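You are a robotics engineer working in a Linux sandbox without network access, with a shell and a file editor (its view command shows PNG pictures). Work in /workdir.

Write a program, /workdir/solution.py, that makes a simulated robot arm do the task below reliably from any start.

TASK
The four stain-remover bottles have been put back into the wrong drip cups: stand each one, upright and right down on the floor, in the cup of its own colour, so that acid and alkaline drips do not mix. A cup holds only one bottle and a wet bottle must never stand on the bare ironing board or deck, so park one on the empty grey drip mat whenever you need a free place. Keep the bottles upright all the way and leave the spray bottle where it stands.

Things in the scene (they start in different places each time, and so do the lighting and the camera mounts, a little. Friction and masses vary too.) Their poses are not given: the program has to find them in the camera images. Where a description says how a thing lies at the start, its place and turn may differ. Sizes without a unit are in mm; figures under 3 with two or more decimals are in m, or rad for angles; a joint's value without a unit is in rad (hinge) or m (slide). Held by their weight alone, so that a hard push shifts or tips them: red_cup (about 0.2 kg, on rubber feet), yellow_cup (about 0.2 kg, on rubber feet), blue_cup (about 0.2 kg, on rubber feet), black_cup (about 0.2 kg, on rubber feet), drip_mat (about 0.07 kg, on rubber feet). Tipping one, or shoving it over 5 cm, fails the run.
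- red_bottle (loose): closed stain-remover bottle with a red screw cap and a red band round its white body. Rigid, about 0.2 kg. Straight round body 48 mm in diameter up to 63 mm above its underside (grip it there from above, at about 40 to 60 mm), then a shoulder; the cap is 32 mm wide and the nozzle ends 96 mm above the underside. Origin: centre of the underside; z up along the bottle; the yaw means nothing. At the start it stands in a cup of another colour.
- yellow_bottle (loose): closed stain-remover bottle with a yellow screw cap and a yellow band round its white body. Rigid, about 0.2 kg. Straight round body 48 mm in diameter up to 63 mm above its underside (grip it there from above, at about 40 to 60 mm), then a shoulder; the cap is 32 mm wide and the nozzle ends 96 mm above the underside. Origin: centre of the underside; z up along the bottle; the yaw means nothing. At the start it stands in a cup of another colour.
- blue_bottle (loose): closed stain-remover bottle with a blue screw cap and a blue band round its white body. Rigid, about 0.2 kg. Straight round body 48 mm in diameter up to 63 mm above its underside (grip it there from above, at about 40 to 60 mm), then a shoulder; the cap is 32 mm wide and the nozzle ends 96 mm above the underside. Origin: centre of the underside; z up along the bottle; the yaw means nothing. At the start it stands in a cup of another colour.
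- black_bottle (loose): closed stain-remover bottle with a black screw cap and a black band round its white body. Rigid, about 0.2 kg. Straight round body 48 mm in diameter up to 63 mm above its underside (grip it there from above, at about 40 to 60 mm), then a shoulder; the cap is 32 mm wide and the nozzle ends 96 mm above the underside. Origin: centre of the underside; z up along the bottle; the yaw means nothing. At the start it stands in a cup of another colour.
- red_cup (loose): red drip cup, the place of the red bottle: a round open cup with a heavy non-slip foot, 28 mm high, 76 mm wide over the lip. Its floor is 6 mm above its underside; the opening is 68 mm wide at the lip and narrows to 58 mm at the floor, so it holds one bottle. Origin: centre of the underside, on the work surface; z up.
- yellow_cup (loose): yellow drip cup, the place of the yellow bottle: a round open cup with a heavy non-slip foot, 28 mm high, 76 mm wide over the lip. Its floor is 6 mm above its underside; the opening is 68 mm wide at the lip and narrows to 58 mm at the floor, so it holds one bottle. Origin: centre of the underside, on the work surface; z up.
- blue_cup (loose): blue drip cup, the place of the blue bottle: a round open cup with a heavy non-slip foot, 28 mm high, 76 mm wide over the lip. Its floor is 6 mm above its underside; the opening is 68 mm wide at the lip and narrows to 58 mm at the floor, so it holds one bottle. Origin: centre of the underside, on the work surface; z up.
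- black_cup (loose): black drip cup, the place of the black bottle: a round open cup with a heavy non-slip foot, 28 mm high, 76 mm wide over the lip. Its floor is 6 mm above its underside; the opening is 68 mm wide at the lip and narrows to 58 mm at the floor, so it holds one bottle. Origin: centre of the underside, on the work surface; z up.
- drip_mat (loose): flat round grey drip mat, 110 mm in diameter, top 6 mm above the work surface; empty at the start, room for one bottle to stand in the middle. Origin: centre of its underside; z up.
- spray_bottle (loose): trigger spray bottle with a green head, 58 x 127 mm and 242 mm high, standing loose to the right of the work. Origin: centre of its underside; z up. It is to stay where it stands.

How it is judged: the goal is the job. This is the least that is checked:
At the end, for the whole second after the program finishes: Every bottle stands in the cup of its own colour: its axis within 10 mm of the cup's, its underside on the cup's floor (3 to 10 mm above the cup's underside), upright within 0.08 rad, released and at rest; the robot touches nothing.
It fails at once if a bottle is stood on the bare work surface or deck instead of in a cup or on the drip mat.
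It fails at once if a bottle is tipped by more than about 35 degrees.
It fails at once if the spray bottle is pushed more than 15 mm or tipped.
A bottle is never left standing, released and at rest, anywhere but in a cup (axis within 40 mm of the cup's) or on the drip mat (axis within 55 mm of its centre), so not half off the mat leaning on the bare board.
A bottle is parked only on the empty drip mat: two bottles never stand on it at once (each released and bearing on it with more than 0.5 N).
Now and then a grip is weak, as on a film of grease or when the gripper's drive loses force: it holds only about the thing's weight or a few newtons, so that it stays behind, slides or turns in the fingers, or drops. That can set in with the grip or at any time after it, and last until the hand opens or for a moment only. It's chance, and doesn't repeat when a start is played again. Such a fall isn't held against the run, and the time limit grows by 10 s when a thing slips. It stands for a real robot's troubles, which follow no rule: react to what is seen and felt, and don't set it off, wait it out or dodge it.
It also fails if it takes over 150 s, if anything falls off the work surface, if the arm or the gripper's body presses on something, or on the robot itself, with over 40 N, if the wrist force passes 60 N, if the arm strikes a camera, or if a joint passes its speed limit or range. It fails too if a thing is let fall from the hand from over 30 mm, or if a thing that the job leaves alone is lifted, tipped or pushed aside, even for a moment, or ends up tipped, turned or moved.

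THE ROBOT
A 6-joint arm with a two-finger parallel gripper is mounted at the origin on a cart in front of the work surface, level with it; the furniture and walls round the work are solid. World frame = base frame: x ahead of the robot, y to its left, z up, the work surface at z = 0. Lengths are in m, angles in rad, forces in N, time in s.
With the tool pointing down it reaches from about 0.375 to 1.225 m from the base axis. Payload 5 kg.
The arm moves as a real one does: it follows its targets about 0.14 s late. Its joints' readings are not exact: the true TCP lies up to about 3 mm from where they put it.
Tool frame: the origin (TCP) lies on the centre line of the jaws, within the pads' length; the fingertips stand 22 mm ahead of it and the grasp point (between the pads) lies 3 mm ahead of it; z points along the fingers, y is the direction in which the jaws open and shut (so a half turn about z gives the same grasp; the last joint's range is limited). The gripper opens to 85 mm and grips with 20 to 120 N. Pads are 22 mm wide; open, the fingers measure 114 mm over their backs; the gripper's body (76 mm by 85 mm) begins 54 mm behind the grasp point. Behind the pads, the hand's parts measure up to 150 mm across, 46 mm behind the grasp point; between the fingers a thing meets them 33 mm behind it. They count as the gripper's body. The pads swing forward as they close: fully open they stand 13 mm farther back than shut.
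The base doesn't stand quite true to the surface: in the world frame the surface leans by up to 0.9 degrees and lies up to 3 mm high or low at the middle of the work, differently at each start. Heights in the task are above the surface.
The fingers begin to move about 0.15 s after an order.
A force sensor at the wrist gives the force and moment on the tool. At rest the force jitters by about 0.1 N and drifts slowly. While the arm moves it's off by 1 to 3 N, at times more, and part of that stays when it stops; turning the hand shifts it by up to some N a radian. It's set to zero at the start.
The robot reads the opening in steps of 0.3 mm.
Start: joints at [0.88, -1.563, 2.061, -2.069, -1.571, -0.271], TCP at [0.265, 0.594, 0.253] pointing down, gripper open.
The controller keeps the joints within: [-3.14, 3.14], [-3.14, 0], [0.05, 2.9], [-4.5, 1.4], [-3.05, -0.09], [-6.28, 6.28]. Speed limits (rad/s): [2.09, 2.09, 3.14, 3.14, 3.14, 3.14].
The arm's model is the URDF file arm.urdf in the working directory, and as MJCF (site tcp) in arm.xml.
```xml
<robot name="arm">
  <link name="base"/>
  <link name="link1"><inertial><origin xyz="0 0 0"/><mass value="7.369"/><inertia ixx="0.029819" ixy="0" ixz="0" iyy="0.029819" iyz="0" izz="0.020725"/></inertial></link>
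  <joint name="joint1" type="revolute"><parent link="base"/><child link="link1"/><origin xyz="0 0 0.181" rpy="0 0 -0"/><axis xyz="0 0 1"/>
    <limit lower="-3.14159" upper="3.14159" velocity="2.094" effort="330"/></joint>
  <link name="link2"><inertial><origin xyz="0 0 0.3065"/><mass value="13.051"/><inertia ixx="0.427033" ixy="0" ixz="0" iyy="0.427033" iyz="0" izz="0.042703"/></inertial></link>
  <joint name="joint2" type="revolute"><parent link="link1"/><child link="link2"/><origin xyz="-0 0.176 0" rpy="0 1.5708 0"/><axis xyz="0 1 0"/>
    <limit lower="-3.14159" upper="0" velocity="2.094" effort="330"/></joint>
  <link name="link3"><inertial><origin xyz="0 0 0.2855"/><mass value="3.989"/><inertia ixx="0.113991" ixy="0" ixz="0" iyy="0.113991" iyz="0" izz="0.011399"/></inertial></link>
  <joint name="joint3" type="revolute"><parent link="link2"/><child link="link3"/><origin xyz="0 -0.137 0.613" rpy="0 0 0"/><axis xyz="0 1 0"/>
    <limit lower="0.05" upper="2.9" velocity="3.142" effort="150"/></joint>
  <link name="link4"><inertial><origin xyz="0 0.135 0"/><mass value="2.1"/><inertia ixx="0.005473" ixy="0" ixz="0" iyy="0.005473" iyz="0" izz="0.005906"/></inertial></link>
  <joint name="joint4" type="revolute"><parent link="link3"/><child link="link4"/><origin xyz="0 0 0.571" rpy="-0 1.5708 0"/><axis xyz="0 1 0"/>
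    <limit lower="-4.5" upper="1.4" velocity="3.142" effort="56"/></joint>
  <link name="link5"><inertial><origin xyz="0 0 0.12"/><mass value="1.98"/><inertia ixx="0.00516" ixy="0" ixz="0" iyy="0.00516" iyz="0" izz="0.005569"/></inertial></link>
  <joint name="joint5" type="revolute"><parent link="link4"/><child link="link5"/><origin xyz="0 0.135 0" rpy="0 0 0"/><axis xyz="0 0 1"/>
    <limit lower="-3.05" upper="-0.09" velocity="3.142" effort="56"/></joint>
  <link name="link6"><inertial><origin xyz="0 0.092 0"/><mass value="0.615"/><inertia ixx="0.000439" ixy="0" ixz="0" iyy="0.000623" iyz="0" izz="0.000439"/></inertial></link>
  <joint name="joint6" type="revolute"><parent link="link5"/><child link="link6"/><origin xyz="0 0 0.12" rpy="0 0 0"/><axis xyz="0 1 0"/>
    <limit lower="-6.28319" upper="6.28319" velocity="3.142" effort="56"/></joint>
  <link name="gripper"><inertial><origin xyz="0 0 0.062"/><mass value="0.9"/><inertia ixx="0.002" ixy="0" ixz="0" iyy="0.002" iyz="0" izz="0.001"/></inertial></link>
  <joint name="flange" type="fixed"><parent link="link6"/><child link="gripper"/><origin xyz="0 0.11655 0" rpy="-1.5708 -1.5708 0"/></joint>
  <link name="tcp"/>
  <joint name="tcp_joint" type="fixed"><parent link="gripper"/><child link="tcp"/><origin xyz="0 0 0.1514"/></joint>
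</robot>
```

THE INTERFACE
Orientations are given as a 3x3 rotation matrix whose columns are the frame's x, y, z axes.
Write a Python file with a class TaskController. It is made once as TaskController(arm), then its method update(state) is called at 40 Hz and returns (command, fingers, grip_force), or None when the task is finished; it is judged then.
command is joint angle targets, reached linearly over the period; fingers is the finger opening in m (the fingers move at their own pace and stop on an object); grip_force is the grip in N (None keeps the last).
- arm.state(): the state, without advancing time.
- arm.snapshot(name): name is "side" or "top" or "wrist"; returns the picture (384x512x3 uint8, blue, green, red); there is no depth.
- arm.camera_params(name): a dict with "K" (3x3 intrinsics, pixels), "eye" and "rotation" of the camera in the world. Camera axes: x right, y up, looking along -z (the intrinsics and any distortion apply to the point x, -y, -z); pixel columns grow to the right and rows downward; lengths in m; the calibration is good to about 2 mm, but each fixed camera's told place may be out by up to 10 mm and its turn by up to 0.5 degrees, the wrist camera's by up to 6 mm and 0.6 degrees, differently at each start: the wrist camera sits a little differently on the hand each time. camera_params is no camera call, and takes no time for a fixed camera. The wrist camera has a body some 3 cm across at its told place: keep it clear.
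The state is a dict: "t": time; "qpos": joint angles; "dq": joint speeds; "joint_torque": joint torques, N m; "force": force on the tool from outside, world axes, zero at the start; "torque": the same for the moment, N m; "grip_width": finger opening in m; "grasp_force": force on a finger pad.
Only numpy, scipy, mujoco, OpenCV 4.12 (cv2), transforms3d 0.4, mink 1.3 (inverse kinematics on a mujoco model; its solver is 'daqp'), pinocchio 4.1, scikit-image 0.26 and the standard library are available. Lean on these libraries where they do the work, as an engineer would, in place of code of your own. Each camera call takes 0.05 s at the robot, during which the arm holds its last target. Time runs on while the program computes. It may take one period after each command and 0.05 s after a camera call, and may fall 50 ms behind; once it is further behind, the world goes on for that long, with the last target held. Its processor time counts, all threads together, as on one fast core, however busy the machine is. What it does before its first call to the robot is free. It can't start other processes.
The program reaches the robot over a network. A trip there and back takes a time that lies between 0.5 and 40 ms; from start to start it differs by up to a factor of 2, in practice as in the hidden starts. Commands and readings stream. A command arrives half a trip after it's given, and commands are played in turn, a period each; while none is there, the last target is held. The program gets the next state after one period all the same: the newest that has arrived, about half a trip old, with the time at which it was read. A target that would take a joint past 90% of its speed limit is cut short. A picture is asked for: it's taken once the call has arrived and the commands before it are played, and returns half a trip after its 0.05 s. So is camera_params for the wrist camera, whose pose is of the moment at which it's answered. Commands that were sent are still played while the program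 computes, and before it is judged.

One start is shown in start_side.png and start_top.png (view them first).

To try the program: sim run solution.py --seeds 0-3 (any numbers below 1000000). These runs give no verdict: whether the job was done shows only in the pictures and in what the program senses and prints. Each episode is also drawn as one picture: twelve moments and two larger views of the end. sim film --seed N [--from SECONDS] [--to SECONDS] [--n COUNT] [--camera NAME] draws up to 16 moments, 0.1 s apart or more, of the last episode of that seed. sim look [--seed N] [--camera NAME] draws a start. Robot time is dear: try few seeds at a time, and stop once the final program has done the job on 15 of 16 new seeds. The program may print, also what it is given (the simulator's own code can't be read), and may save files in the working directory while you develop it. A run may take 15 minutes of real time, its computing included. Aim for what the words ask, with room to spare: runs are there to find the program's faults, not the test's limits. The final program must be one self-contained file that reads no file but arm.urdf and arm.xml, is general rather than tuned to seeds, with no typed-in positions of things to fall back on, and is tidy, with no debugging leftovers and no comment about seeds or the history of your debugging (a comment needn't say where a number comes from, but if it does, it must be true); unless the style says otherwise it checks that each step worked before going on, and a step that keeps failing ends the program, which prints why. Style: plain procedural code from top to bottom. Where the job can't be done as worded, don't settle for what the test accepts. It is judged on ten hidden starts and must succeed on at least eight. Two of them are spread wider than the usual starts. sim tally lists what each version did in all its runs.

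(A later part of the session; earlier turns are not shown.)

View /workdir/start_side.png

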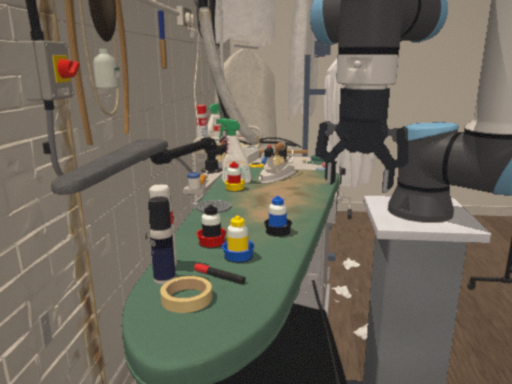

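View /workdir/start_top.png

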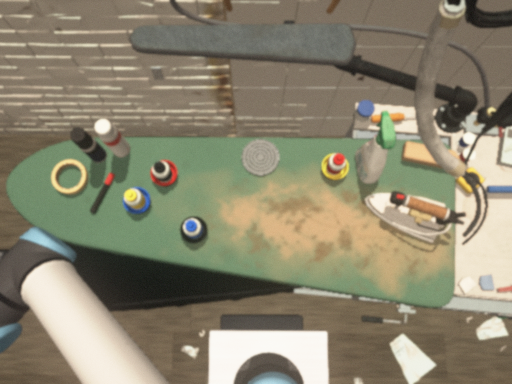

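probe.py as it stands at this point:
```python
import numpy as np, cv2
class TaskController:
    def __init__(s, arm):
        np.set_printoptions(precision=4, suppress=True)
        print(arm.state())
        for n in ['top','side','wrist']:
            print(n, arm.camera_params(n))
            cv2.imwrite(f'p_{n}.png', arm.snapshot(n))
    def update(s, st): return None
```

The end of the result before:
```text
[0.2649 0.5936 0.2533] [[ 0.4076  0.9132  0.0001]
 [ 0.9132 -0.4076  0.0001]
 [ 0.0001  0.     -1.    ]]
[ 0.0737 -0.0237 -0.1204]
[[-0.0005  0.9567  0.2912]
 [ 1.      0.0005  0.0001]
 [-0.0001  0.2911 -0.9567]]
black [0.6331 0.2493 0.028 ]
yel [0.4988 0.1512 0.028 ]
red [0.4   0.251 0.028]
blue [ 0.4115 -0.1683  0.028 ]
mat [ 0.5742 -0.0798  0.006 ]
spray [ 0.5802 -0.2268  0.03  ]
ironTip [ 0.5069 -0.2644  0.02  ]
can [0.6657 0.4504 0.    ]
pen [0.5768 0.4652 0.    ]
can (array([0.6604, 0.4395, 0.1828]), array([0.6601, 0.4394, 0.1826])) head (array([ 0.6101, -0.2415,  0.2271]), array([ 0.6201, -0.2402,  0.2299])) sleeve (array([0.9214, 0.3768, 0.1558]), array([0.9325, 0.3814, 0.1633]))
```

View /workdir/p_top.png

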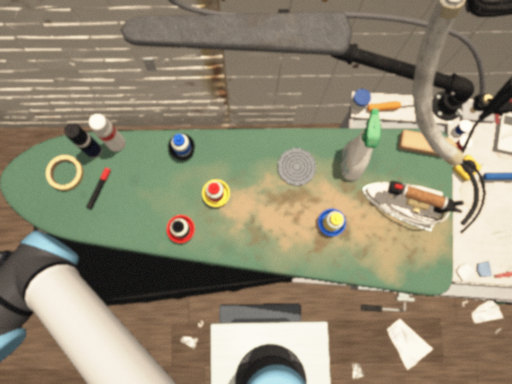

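```bash
cd /workdir; cat > probe.py <<'E'
import numpy as np, cv2, mujoco, mink, pickle
M=mujoco.MjModel.from_xml_path('arm.xml'); C=mink.Configuration(M); T=mink.FrameTask('tcp','site',1,1)
def rot(a): c,s=np.cos(a),np.sin(a); return np.array([[c,s,0],[s,-c,0],[0,0,-1.]])
def ik(q,p,a):
    C.update(q); T.set_target(mink.SE3.from_rotation_and_translation(mink.SO3.from_matrix(rot(a)),p))
    for _ in range(3): C.integrate_inplace(mink.solve_ik(C,[T],1,'daqp',1e-9,limits=[]),1)
    return C.q.copy()
def fk(q):
    C.update(q); t=C.get_transform_frame_to_world('tcp','site'); return t.translation(),t.rotation().as_matrix()
class TaskController:
    def __init__(s, arm): s.arm=arm; s.g=s.run(); s.rec=[]; s.log=[]
    def update(s, st): s.st=st; s.log.append(st); return next(s.g,None)
    def mv(s,p,a,T):
        p=np.array(p); n=int(T*40)
        for i in range(1,n+1):
            u=i/n; u=u**3*(10-15*u+6*u*u); s.q=ik(s.q,s.p+(p-s.p)*u,s.a+(a-s.a)*u); yield s.q,.085,40
        s.p,s.a=p,a
        for i in range(14): yield s.q,.085,40
    def snap(s):
        im=s.arm.snapshot('wrist'); c=s.arm.camera_params('wrist'); s.rec.append((im,c,s.arm.state(),s.q)); print(s.st['t'],fk(s.arm.state()['qpos'])[0]-s.p)
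    def run(s):
        s.q=s.st['qpos']; s.p,R=fk(s.q); s.a=np.arctan2(R[1,0],R[0,0])
        yield from s.mv([.45,.2,.3],np.pi,2.5); s.snap()
        yield from s.mv([.48,.0,.3],np.pi,1.2); s.snap()
        yield from s.mv([.4,.251,.15],np.pi,1.5); s.snap()
        yield from s.mv([.4,.251,.15],np.pi/2,1.2); s.snap()
        yield from s.mv([.4,.251,.15],0,1.2); s.snap()
        yield from s.mv([.499,.151,.15],0,1.2); s.snap()
        yield from s.mv([.633,.249,.15],np.pi/2,1.5); s.snap()
        yield from s.mv([.574,-.08,.15],np.pi/2,1.5); s.snap()
        yield from s.mv([.411,-.168,.15],np.pi/2,1.5); s.snap()
        pickle.dump((s.rec,s.log),open('d1/a.pk','wb'))
E
sim run probe.py --seeds 1; python -c "
import pickle,cv2,numpy as np
r,l=pickle.load(open('d1/a.pk','rb'));im=[x[0] for x in r]
cv2.imwrite('m.png',np.vstack([np.hstack(im[i:i+3]) for i in range(0,9,3)]))"
```

View /workdir/m.png

```text
seed 1: stopped at 12.62 s: the arm or the gripper's body pressed on something with over 40 N (arm upper on ceiling_chain_c5) (12.62 s)
  peaks (forces smoothed over 0.04 s; joint_speed as a share of its limit): {'wrist_N': 3.63, 'joint_speed': 0.75}
  printed:
    2.8333 [-8.40179202e-07 -4.23420583e-07 -2.19030287e-06]
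    4.5 [-2.14341467e-06  1.02391219e-05 -3.34894315e-06]
    6.4667 [ 2.92666795e-06 -6.56575907e-06  5.30817720e-06]
    8.1333 [-2.54712548e-06 -1.48160349e-06 -2.36599710e-06]
    9.7917 [ 1.13877410e-06 -2.20895682e-06  7.10293000e-07]
    11.4583 [-3.78534207e-06  3.52786504e-06  2.39427509e-06]
seed 1 drawn, picture: /workdir/pics/film_2_1.png
1 run
Traceback (most recent call last):
  File "<string>", line 3, in <module>
    r,l=pickle.load(open('d1/a.pk','rb'));im=[x[0] for x in r]
                    ~~~~^^^^^^^^^^^^^^^^
FileNotFoundError: [Errno 2] No such file or directory: 'd1/a.pk'
```

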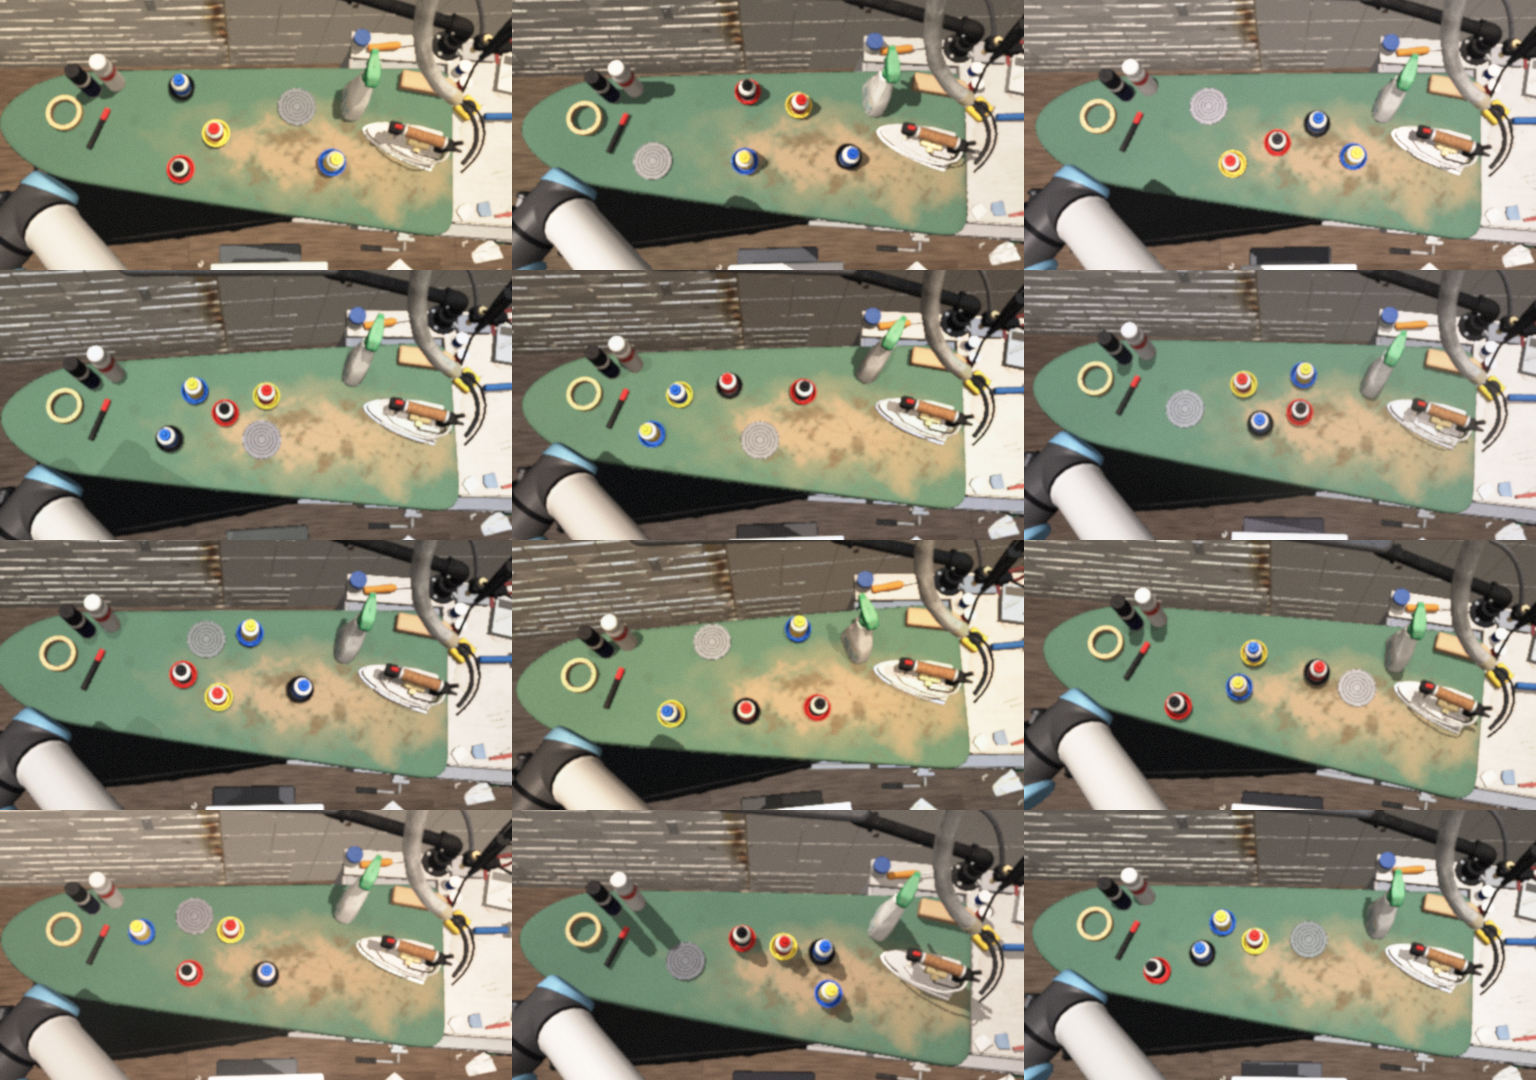

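View /workdir/pics/film_2_1.png

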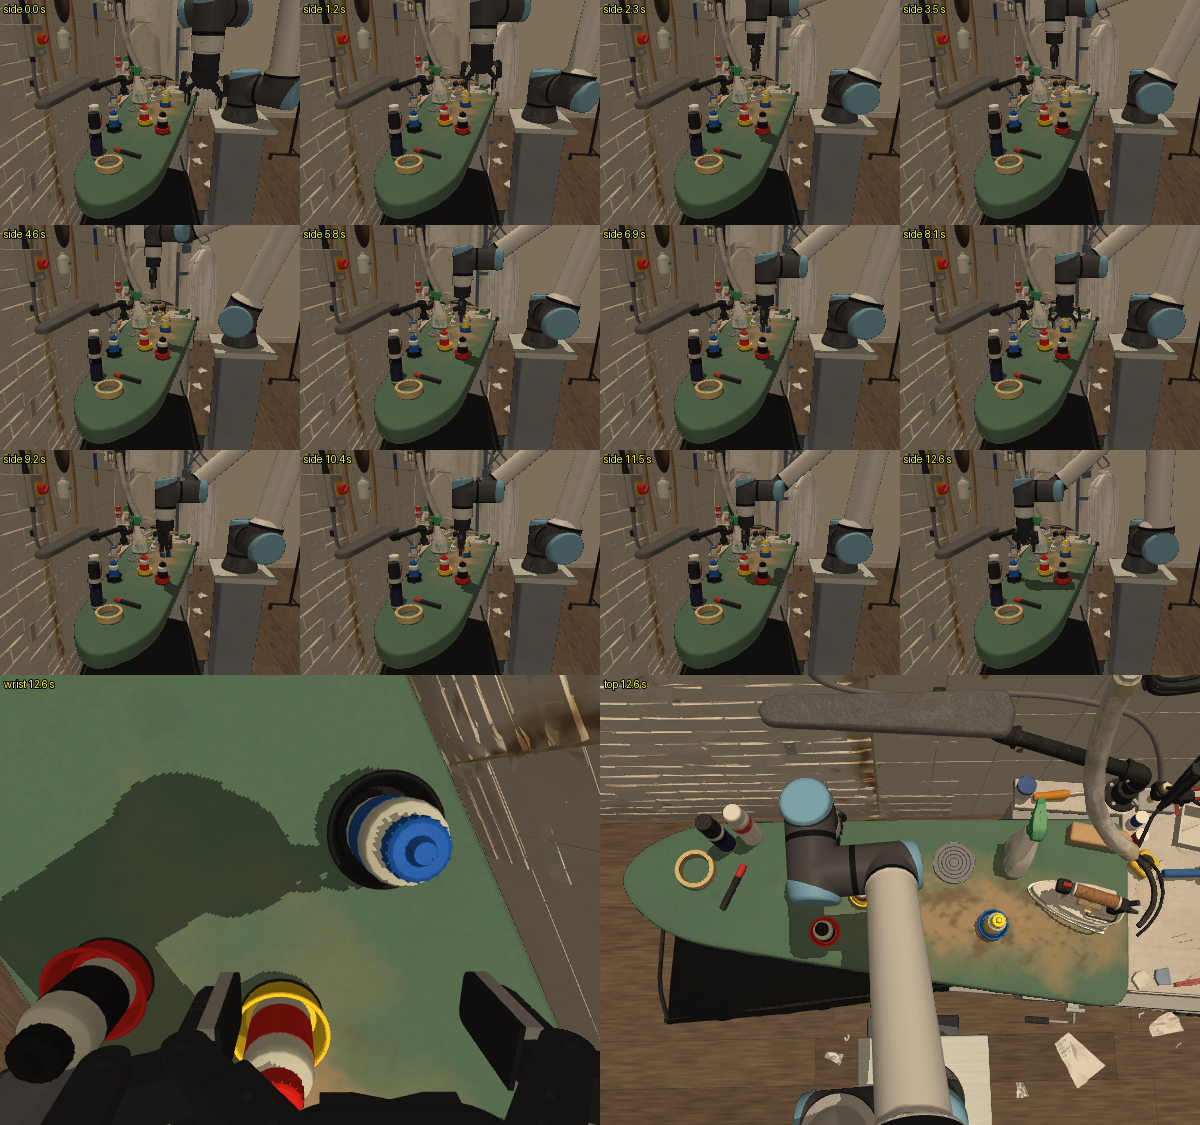

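```bash
cd /workdir; sim film --seed 1 --from 12.0 --to 12.62 --n 4 --camera side; sim film --seed 1 --from 12.0 --to 12.62 --n 2 --camera bogus; sim tally
cat > geo2.py <<'E'
from probe import *
np.set_printoptions(precision=3,suppress=True)
q=np.array([ 0.88  , -1.5633,  2.0612, -2.0688, -1.5708, -0.271 ])
d=mujoco.MjData(M)
for p in [[.265,.594,.253],[.45,.2,.3],[.48,0,.3],[.4,.251,.15],[.499,.151,.15],[.56,.2,.15],[.6,.225,.15],[.633,.249,.15],[.633,.249,.06],[.65,0,.06],[.65,-.15,.06],[.6,.35,.06],[.4,-.17,.06]]:
    for k in range(4): q=ik(q,np.array(p),1.5)
    d.qpos[:]=q; mujoco.mj_forward(M,d)
    R=d.xmat[2].reshape(3,3)
    print(p,q,'elbow(upper side)',d.xpos[2]+R@[0,0,.613],'elbow fore',d.xpos[3])
E
python geo2.py
```

```text
picture: /workdir/pics/part_0_1.png
version 1, probe.py: 1 runs, on seeds 1; peak wrist force 0 N, highest fall 0 mm, largest shift of a thing to be left alone 0 mm
version 2, probe.py: 1 runs, on seeds 1; peak wrist force 4 N, highest fall 0 mm, largest shift of a thing to be left alone 0 mm
The program as it stands hasn't run.
[0.265, 0.594, 0.253] [ 0.88  -1.562  2.061 -2.069 -1.571 -0.62 ] elbow(upper side) [-0.132  0.116  0.794] elbow fore [-0.027  0.029  0.794]
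[0.45, 0.2, 0.3] [ 0.057 -1.897  2.243 -1.917 -1.571 -1.443] elbow(upper side) [-0.206  0.165  0.762] elbow fore [-0.198  0.028  0.762]
[0.48, 0, 0.3] [-0.371 -1.923  2.26  -1.907 -1.571 -1.871] elbow(upper side) [-0.133  0.241  0.756] elbow fore [-0.183  0.113  0.756]
[0.4, 0.251, 0.15] [ 0.183 -1.769  2.461 -2.262 -1.571 -1.317] elbow(upper side) [-0.151  0.151  0.782] elbow fore [-0.126  0.016  0.782]
[0.499, 0.151, 0.15] [-0.046 -1.67   2.382 -2.283 -1.571 -1.546] elbow(upper side) [-0.053  0.179  0.791] elbow fore [-0.059  0.042  0.791]
[0.56, 0.2, 0.15] [ 0.046 -1.54   2.259 -2.289 -1.571 -1.454] elbow(upper side) [0.011 0.177 0.794] elbow fore [0.017 0.04  0.794]
[0.6, 0.225, 0.15] [ 0.084 -1.466  2.177 -2.282 -1.571 -1.416] elbow(upper side) [0.049 0.181 0.791] elbow fore [0.061 0.044 0.791]
[0.633, 0.249, 0.15] [ 0.116 -1.406  2.105 -2.27  -1.571 -1.384] elbow(upper side) [0.08  0.186 0.786] elbow fore [0.096 0.05  0.786]
[0.633, 0.249, 0.06] [ 0.116 -1.282  2.164 -2.452 -1.571 -1.384] elbow(upper side) [0.153 0.195 0.769] elbow fore [0.169 0.059 0.769]
[0.65, 0, 0.06] [-0.271 -1.322  2.221 -2.47  -1.571 -1.771] elbow(upper side) [0.193 0.129 0.775] elbow fore [ 0.156 -0.003  0.775]
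[0.65, -0.15, 0.06] [-0.491 -1.299  2.189 -2.46  -1.571 -1.991] elbow(upper side) [0.228 0.078 0.772] elbow fore [ 0.163 -0.043  0.772]
[0.6, 0.35, 0.06] [ 0.275 -1.264  2.136 -2.443 -1.571 -1.225] elbow(upper side) [0.131 0.22  0.765] elbow fore [0.168 0.088 0.765]
[0.4, -0.17, 0.06] [-0.814 -1.661  2.608 -2.518 -1.571 -2.314] elbow(upper side) [0.09  0.161 0.792] elbow fore [-0.009  0.067  0.792]
refused: cameras: side, top, wrist
```

View /workdir/pics/part_0_1.png

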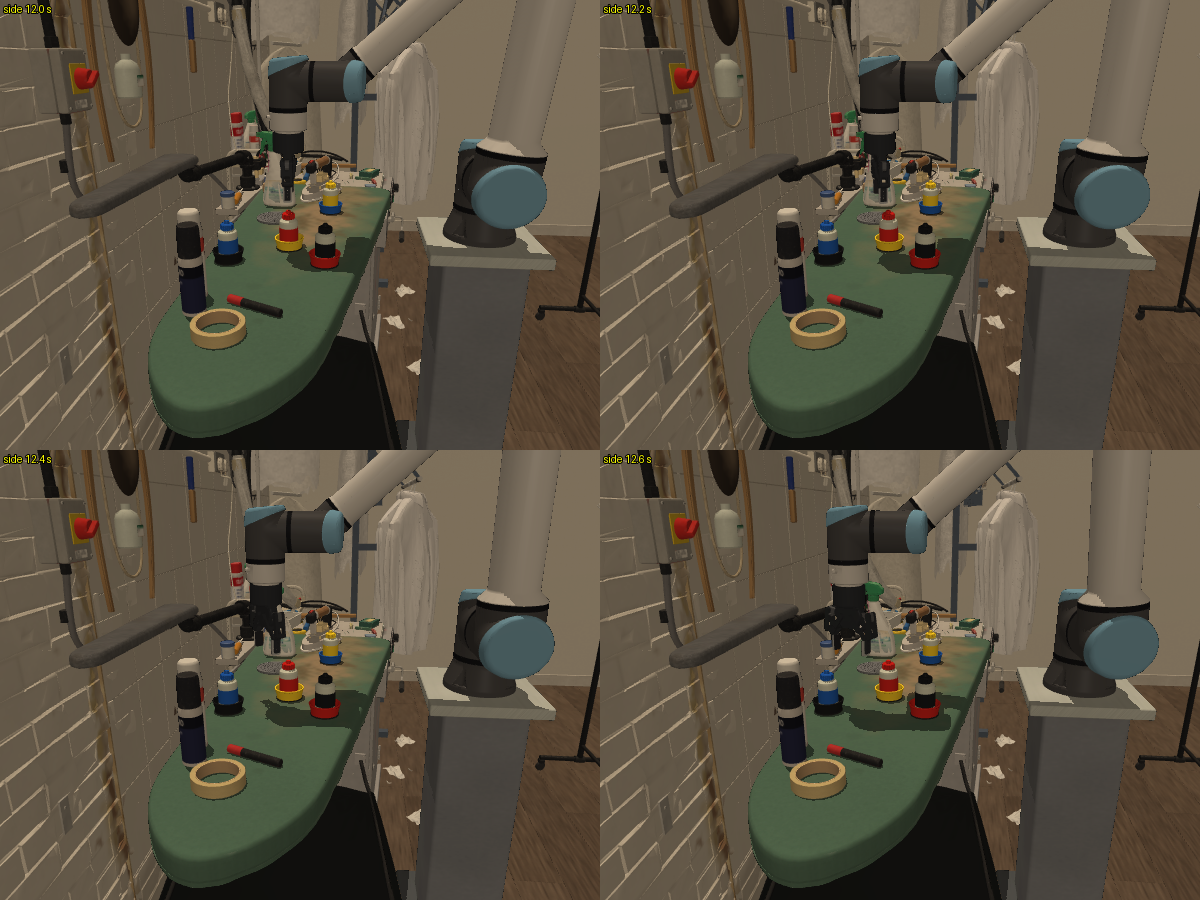

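```bash
cd /workdir; cat > probe2.py <<'E'
import numpy as np, cv2, pickle
class TaskController:
    def __init__(s, arm): s.arm=arm; s.g=s.run(); s.rec=[]
    def update(s, st): s.st=st; return next(s.g,None)
    def mv(s,q,T):
        q=np.array(q); n=int(T*40)
        for i in range(1,n+1):
            u=i/n; u=u**3*(10-15*u+6*u*u); yield s.q+(q-s.q)*u,.085,40
        s.q=q
        for i in range(14): yield s.q,.085,40
        im=s.arm.snapshot('wrist'); c=s.arm.camera_params('wrist'); s.rec.append((im,c,s.arm.state(),s.q)); pickle.dump(s.rec,open('d1/b.pk','wb'))
    def run(s):
        s.q=s.st['qpos']
        yield from s.mv([.88,-1.563,2.061,0.0,-1.571,0],2.5)
        yield from s.mv([.88,-1.563,2.061,0.35,-1.571,0],.8)
        yield from s.mv([.88,-1.563,2.061,0.35,-1.571,3.14],2.5)
        yield from s.mv([.5,-1.8,2.2,0.45,-1.571,3.14],1.5)
        yield from s.mv([0,-1.8,2.2,0.45,-1.571,3.14],1.5)
        yield from s.mv([0,-1.8,2.2,0.45,-1.571,0],2.5)
E
sim run probe2.py --seeds 1; python -c "
import pickle,cv2,numpy as np
r=pickle.load(open('d1/b.pk','rb'));im=[x[0] for x in r]; im+=[im[0]*0]*(6-len(im))
cv2.imwrite('m.png',np.vstack([np.hstack(im[i:i+3]) for i in range(0,6,3)]))"
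```

View /workdir/m.png

```text
seed 1: ran (15.38 s)
  peaks (forces smoothed over 0.04 s; joint_speed as a share of its limit): {'wrist_N': 0.72, 'joint_speed': 0.74}
seed 1 drawn, picture: /workdir/pics/film_3_1.png
1 run
```

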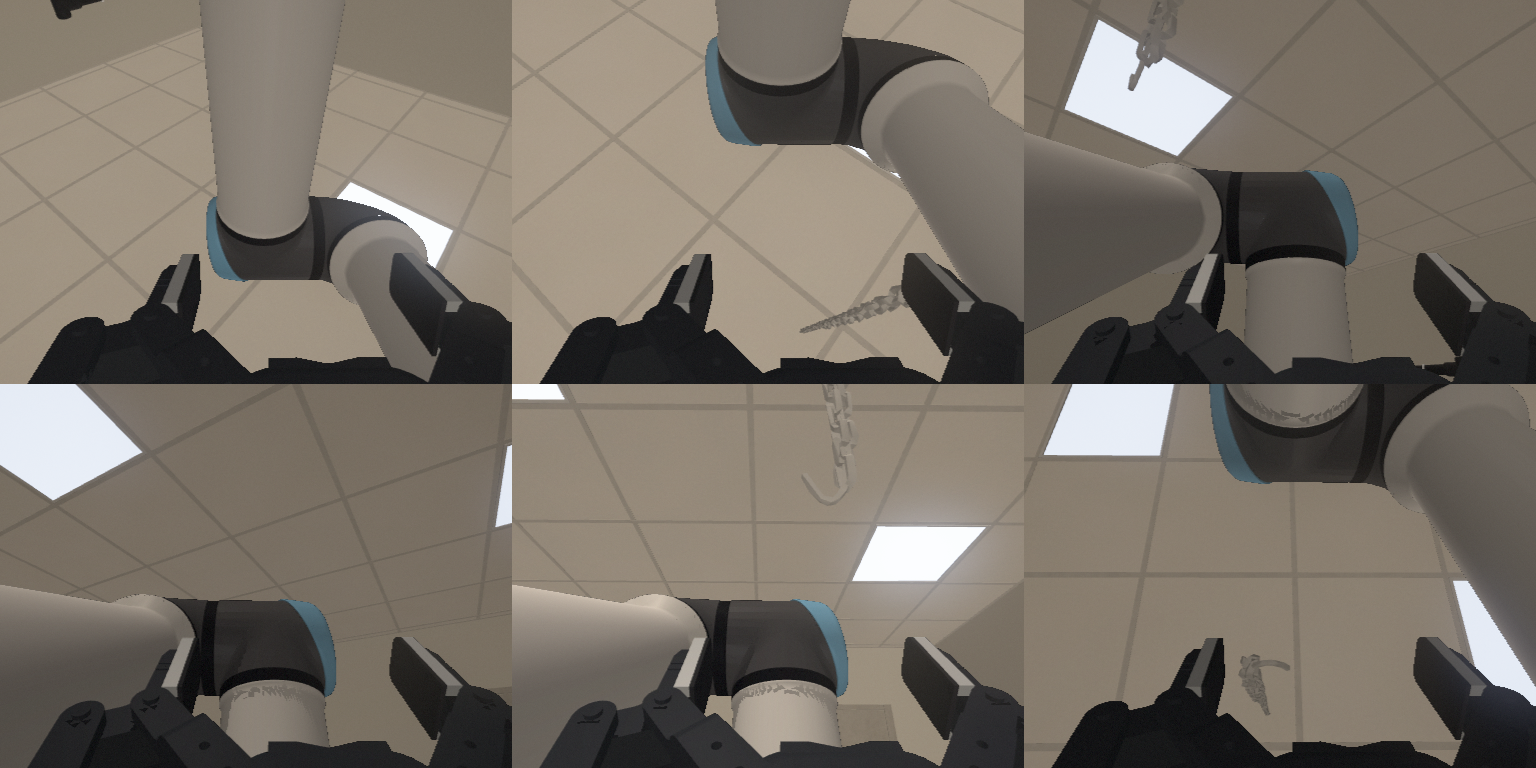

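```bash
cd /workdir; cat > tri.py <<'E'
import pickle,numpy as np,cv2
np.set_printoptions(precision=3,suppress=True)
r=pickle.load(open('d1/b.pk','rb'))
def ray(c,u,v):
    d=c['rotation']@(np.linalg.solve(c['K'],[u,v,1])*[1,-1,-1]);return d/np.linalg.norm(d)
def tri(obs):
    A=0;b=0
    for i,u,v in obs:
        c=r[i][1];d=ray(c,u,v);P=np.eye(3)-np.outer(d,d);A=A+P;b=b+P@c['eye']
    x=np.linalg.solve(A,b);return x,[round(np.linalg.norm(np.cross(x-r[i][1]['eye'],ray(r[i][1],u,v))),4) for i,u,v in obs]
print('bottom',tri([(2,107,89),(4,318,119),(5,246,277)]))
print('tip',tri([(2,108,76),(4,293,92),(5,264,283)]))
print('shank',tri([(2,120,62),(4,336,76),(5,225,278)]))
print('ceil',tri([(1,289,331),(5,244,329)]))
cv2.imwrite('m.png',np.hstack([cv2.resize(x,None,fx=3,fy=3,interpolation=cv2.INTER_CUBIC) for x in [r[2][0][0:150,50:200],r[4][0][0:150,240:390],r[5][0][220:370,170:320]]]))
E
python tri.py
```

View /workdir/m.png

```text
bottom (array([0.101, 0.197, 0.785]), [np.float64(0.0015), np.float64(0.0036), np.float64(0.0045)])
tip (array([0.101, 0.183, 0.811]), [np.float64(0.0009), np.float64(0.0039), np.float64(0.0044)])
shank (array([0.102, 0.21 , 0.811]), [np.float64(0.0082), np.float64(0.0094), np.float64(0.0088)])
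ceil (array([0.111, 0.22 , 1.825]), [np.float64(0.0036), np.float64(0.0036)])
```

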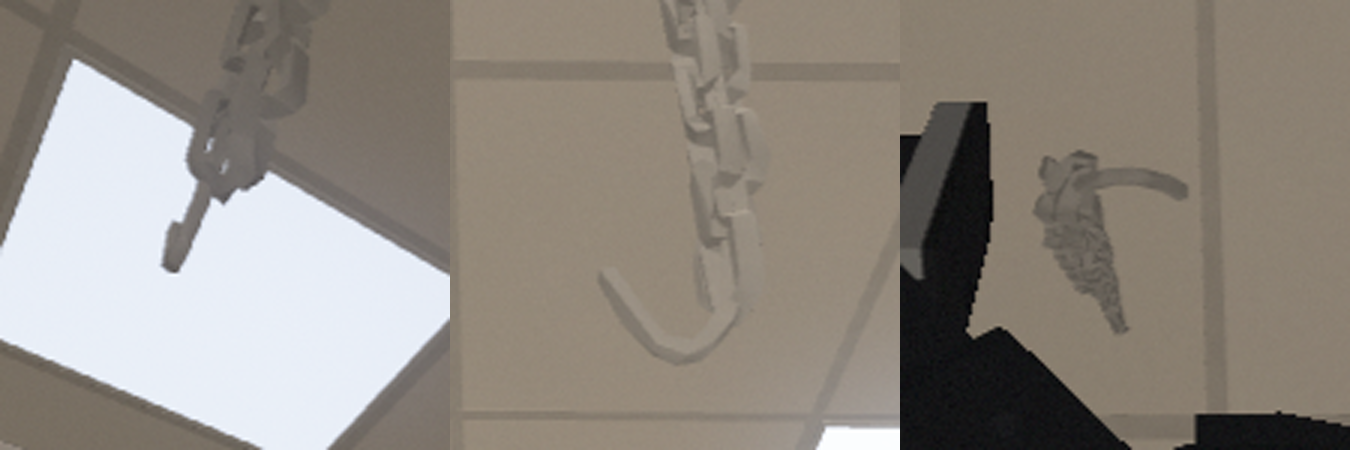

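```bash
cd /workdir; python - <<'E'
s=open('probe2.py').read()
s=s[:s.index("        yield from s.mv([.88")]
s=s.replace("pickle.dump(s.rec,open('d1/b.pk','wb'))","pickle.dump(s.rec,open('d1/c_%d.pk'%(s.arm.camera_params('top')['eye'][0]*1e5),'wb'))")
s+="""        yield from s.mv([.88,-1.563,2.061,0.5,-1.571,3.14],2.6)
        yield from s.mv([0.35,-1.9,2.2,0.8,-1.571,3.14],1.2)
        yield from s.mv([-0.1,-1.9,2.2,0.6,-1.571,3.14],1.0)
"""
open('probe3.py','w').write(s)
E
sim run probe3.py --seeds 2-4; python -c "
import pickle,cv2,numpy as np,glob
rows=[]
for f in sorted(glob.glob('d1/c_*.pk')):
    r=pickle.load(open(f,'rb'));im=[x[0] for x in r]; im+=[im[0]*0]*(3-len(im)); rows.append(np.hstack(im)); print(f)
cv2.imwrite('m.png',np.vstack(rows))"
```

View /workdir/m.png

```text
seed 2: ran (7.47 s)
  peaks (forces smoothed over 0.04 s; joint_speed as a share of its limit): {'wrist_N': 1.13, 'joint_speed': 0.77}
seed 3: ran (7.47 s)
  peaks (forces smoothed over 0.04 s; joint_speed as a share of its limit): {'wrist_N': 1.12, 'joint_speed': 0.77}
seed 4: ran (7.56 s)
  peaks (forces smoothed over 0.04 s; joint_speed as a share of its limit): {'wrist_N': 1.12, 'joint_speed': 0.77}
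seed 2 drawn, picture: /workdir/pics/film_6_2.png
seed 3 drawn, picture: /workdir/pics/film_6_3.png
seed 4 drawn, picture: /workdir/pics/film_6_4.png
3 run
d1/c_23075.pk
d1/c_23243.pk
d1/c_26085.pk
```

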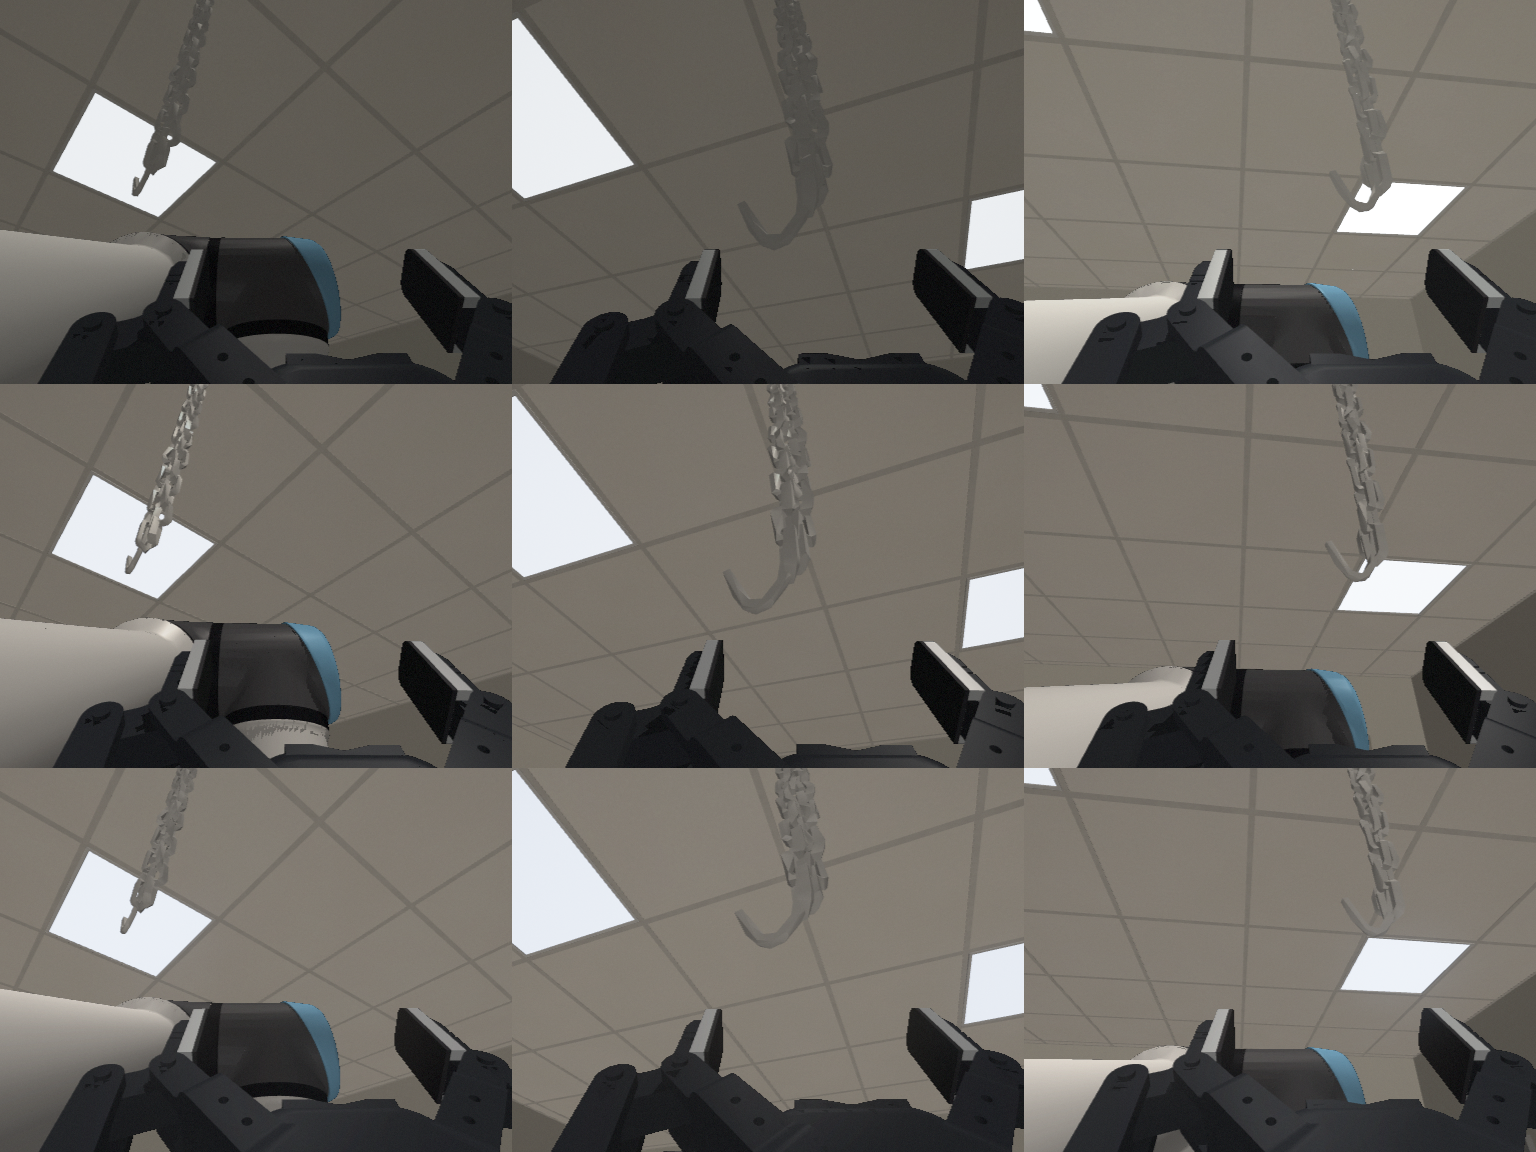

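```bash
cd /workdir; cat > reach.py <<'E'
import numpy as np
np.set_printoptions(precision=3,suppress=True,linewidth=200)
def arm(p,z):
    # z: tool axis (...,3)
    w=p-0.26795*z
    r=np.hypot(w[...,0],w[...,1]); q1=np.arctan2(w[...,1],w[...,0])-np.arcsin(np.clip(.174/r,-1,1))
    c,s=np.cos(q1),np.sin(q1)
    zr=z[...,0]*c+z[...,1]*s; zz=z[...,2]; n=np.hypot(zr,zz)
    wr=w[...,0]*c+w[...,1]*s
    ar=wr+.12*zz/n; az=w[...,2]-.12*zr/n-.181
    d=np.hypot(ar,az); e=np.arctan2(az,ar)+np.arccos(np.clip((.613**2+d*d-.571**2)/(2*.613*d),-1,1))
    q3=np.pi-np.arccos(np.clip((.613**2+.571**2-d*d)/(2*.613*.571),-1,1))
    return q1,e,q3,ar,az+.181
def clear(q1,e):
    out=[]
    for h in [(.101,.18,.81),(.101,.198,.785),(.101,.225,.81),(.112,.225,.83),(.112,.18,.81)]:
        hr=h[0]*np.cos(q1)+h[1]*np.sin(q1); er=.613*np.cos(e); ez=.181+.613*np.sin(e)
        out.append(np.sign(er-hr)*np.hypot(er-hr,np.maximum(h[2]-ez,0)))
    out=np.array(out); return np.where(out.min(0)>0,out.min(0),np.where(out.max(0)<0,out.max(0),0))
if __name__=='__main__':
  xs=np.arange(.68,.35,-.04); ys=np.arange(.42,-.23,-.06)
  print(ys)
  for zt in (.06,.10,.17):
    print('tool down signed clearance from elbow axis',zt)
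    for x in xs: print(round(x,2),np.array([clear(*arm(np.array([x,y,zt]),np.array([0,0,-1.]))[:2]) for y in ys]))
    print('min tilt ahead / azimuth of tool',zt)
    T,A=np.meshgrid(np.radians(np.arange(0,80)),np.radians(np.arange(-180,180,5)),indexing='ij')
    z=np.stack([np.sin(T)*np.cos(A),np.sin(T)*np.sin(A),-np.cos(T)],-1)
    for x in xs:
        row=[]
        for y in ys:
            q1,e,q3,ar,az=arm(np.array([x,y,zt]),z); cl=clear(q1,e); ok=(cl>.085)&(q3<2.8)
            i=np.argmax(ok.any(1)); row.append('%2d/%4d'%(i,np.degrees(A[0,np.argmax(cl[i]*ok[i])])))
        print(round(x,2),' '.join(row))
E
python reach.py
```

```text
[ 0.42  0.36  0.3   0.24  0.18  0.12  0.06  0.   -0.06 -0.12 -0.18]
tool down signed clearance from elbow axis 0.06
0.68 [0.112 0.1   0.092 0.089 0.091 0.096 0.105 0.119 0.138 0.161 0.188]
0.64 [0.083 0.071 0.062 0.059 0.061 0.066 0.075 0.091 0.111 0.135 0.163]
0.6 [0.056 0.042 0.032 0.028 0.03  0.038 0.046 0.061 0.083 0.109 0.139]
0.56 [ 0.     0.     0.    -0.005 -0.003  0.     0.021  0.033  0.054  0.082  0.115]
0.52 [ 0.    -0.023 -0.033 -0.038 -0.036 -0.028 -0.013  0.     0.027  0.055  0.09 ]
0.48 [-0.035 -0.052 -0.064 -0.072 -0.072 -0.064 -0.045 -0.022  0.     0.028  0.065]
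0.44 [-0.061 -0.079 -0.096 -0.107 -0.111 -0.103 -0.083 -0.055 -0.023  0.     0.039]
0.4 [-0.085 -0.109 -0.131 -0.146 -0.154 -0.148 -0.128 -0.098 -0.058 -0.021  0.019]
0.36 [-0.112 -0.141 -0.168 -0.189 -0.202 -0.2   -0.182 -0.149 -0.104 -0.051  0.   ]
min tilt ahead / azimuth of tool 0.06
0.68  0/-180  0/-180  0/-180  0/-180  0/-180  0/-180  0/-180  0/-180  0/-180  0/-180  0/-180
0.64  1/-160  7/-165 10/-175 12/-180 11/ 175 10/ 170  5/ 160  0/-180  0/-180  0/-180  0/-180
0.6 13/-160 17/-165 20/-175 21/-180 21/ 175 19/ 170 16/ 160 11/ 155  2/ 140  0/-180  0/-180
0.56 21/-155 25/-165 28/-170 29/-180 28/ 175 27/ 170 24/ 160 20/ 150 13/ 145  2/ 135  0/-180
0.52 28/-155 32/-160 35/-170 36/-180 35/ 175 34/ 170 31/ 160 27/ 150 21/ 145 13/ 135  0/-180
0.48 35/-150 39/-160 41/  29 40/  20 38/  14 38/ -10 37/ -20 33/ 150 27/ 140 20/ 135  9/ 130
0.44 40/-150 43/  35 41/  29 41/   5 42/ -14 43/ -29 43/ 155 39/ 145 33/ 140 26/ 135 16/ 130
0.4 44/  45 43/  40 43/  10 45/ -10 48/ -29 50/ -45 48/ 150 44/ 140 38/ 135 31/ 130 22/ 125
0.36 45/  45 44/  25 46/   0 49/ -20 53/ -35 55/ -50 53/ 145 48/ 140 42/ 130 35/ 125 27/ 125
tool down signed clearance from elbow axis 0.1
0.68 [0.082 0.069 0.06  0.056 0.058 0.062 0.07  0.084 0.103 0.126 0.153]
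0.64 [0.053 0.038 0.028 0.024 0.025 0.032 0.04  0.053 0.073 0.098 0.127]
0.6 [ 0.     0.    -0.008 -0.011 -0.009  0.     0.     0.025  0.043  0.069  0.1  ]
0.56 [-0.017 -0.029 -0.039 -0.045 -0.045 -0.037 -0.024  0.     0.018  0.04   0.073]
0.52 [-0.043 -0.059 -0.072 -0.081 -0.082 -0.074 -0.057 -0.034  0.     0.017  0.045]
0.48 [-0.069 -0.089 -0.106 -0.118 -0.122 -0.114 -0.097 -0.071 -0.038  0.     0.021]
0.44 [-0.097 -0.121 -0.142 -0.158 -0.165 -0.159 -0.141 -0.113 -0.076 -0.035  0.   ]
0.4 [-0.126 -0.155 -0.181 -0.201 -0.212 -0.209 -0.191 -0.161 -0.12  -0.072 -0.027]
0.36 [-0.156 -0.19  -0.222 -0.248 -0.264 -0.266 -0.25  -0.218 -0.172 -0.116 -0.058]
min tilt ahead / azimuth of tool 0.1
0.68  2/-160  7/-165 10/-175 11/-180 11/-180 10/ 170  7/ 165  1/ 155  0/-180  0/-180  0/-180
0.64 12/-160 16/-165 19/-170 20/-180 20/-180 19/ 170 17/ 165 12/ 155  6/ 150  0/-180  0/-180
0.6 21/-155 25/-165 27/-170 28/-180 28/-180 27/ 170 25/ 165 21/ 155 15/ 150  7/ 145  0/-180
0.56 28/-155 32/-165 34/-170 35/-180 35/-180 34/ 170 32/ 160 28/ 155 23/ 150 16/ 140  5/ 135
0.52 34/-155 38/-160 41/-170 42/-180 42/-180 41/ 170 38/ 160 34/ 155 29/ 145 22/ 140 14/ 135
0.48 40/-150 44/-160 47/-170 48/  20 48/-180 47/ 170 44/ 160 40/ 150 35/ 145 28/ 140 20/ 130
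0.44 46/-150 50/-160 50/  20 51/   0 53/ -20 52/ -29 50/ 155 46/ 145 40/ 140 34/ 135 26/ 130
0.4 51/-145 51/  29 53/   5 54/ -10 56/ -25 57/ -40 55/ 155 50/ 145 45/ 135 38/ 130 30/ 125
0.36 52/  45 53/  20 55/   0 58/ -20 61/ -35 63/ 160 59/ 150 55/ 140 49/ 135 42/ 130 34/ 125
tool down signed clearance from elbow axis 0.17
0.68 [0.037 0.    0.    0.    0.    0.    0.023 0.033 0.05  0.073 0.101]
0.64 [ 0.    -0.017 -0.026 -0.031 -0.031 -0.025 -0.013  0.     0.021  0.042  0.071]
0.6 [-0.033 -0.049 -0.061 -0.068 -0.068 -0.062 -0.048 -0.029  0.     0.017  0.042]
0.56 [-0.063 -0.08  -0.095 -0.105 -0.108 -0.101 -0.086 -0.063 -0.036  0.     0.018]
0.52 [-0.092 -0.114 -0.132 -0.144 -0.149 -0.143 -0.127 -0.103 -0.072 -0.037  0.   ]
0.48 [-0.124 -0.15  -0.171 -0.186 -0.193 -0.188 -0.171 -0.145 -0.111 -0.071 -0.03 ]
0.44 [-0.156 -0.186 -0.212 -0.23  -0.239 -0.236 -0.22  -0.192 -0.155 -0.11  -0.062]
0.4 [-0.189 -0.224 -0.254 -0.278 -0.29  -0.29  -0.273 -0.244 -0.203 -0.153 -0.098]
0.36 [-0.223 -0.262 -0.298 -0.328 -0.344 -0.348 -0.333 -0.301 -0.256 -0.2   -0.138]
min tilt ahead / azimuth of tool 0.17
0.68 15/-160 19/-165 21/-170 22/-175 22/-180 22/ 175 20/ 165 16/ 160 12/ 155  5/ 150  0/-180
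0.64 23/-160 26/-165 29/-170 30/-175 30/-180 30/ 175 28/ 165 24/ 160 20/ 155 13/ 150  5/ 145
0.6 30/-155 33/-165 36/-170 37/-175 37/-180 37/ 175 35/ 165 31/ 160 27/ 150 21/ 145 13/ 140
0.56 36/-155 40/-160 43/-170 44/-175 44/-180 43/ 170 41/ 165 38/ 155 33/ 150 27/ 145 20/ 140
0.52 43/-155 47/-160 49/-170 51/-175 51/-180 50/ 170 48/ 160 44/ 155 39/ 150 33/ 140 26/ 135
0.48 49/-150 53/-160 56/-165 57/-175 57/-180 56/ 170 54/ 160 50/ 150 45/ 145 39/ 140 31/ 135
0.44 54/-150 59/-155 62/-165 63/-175 63/-180 62/ 170 59/ 160 55/ 150 50/ 140 44/ 135 36/ 130
0.4 60/-145 64/-155 67/   5 68/ -10 69/ -25 68/ -35 65/ 155 60/ 145 55/ 140 48/ 130 41/ 130
0.36 65/-145 68/  14 68/   0 69/ -14 71/ -29 73/ 160 70/ 150 65/ 140 59/ 135 52/ 130 44/ 125
```

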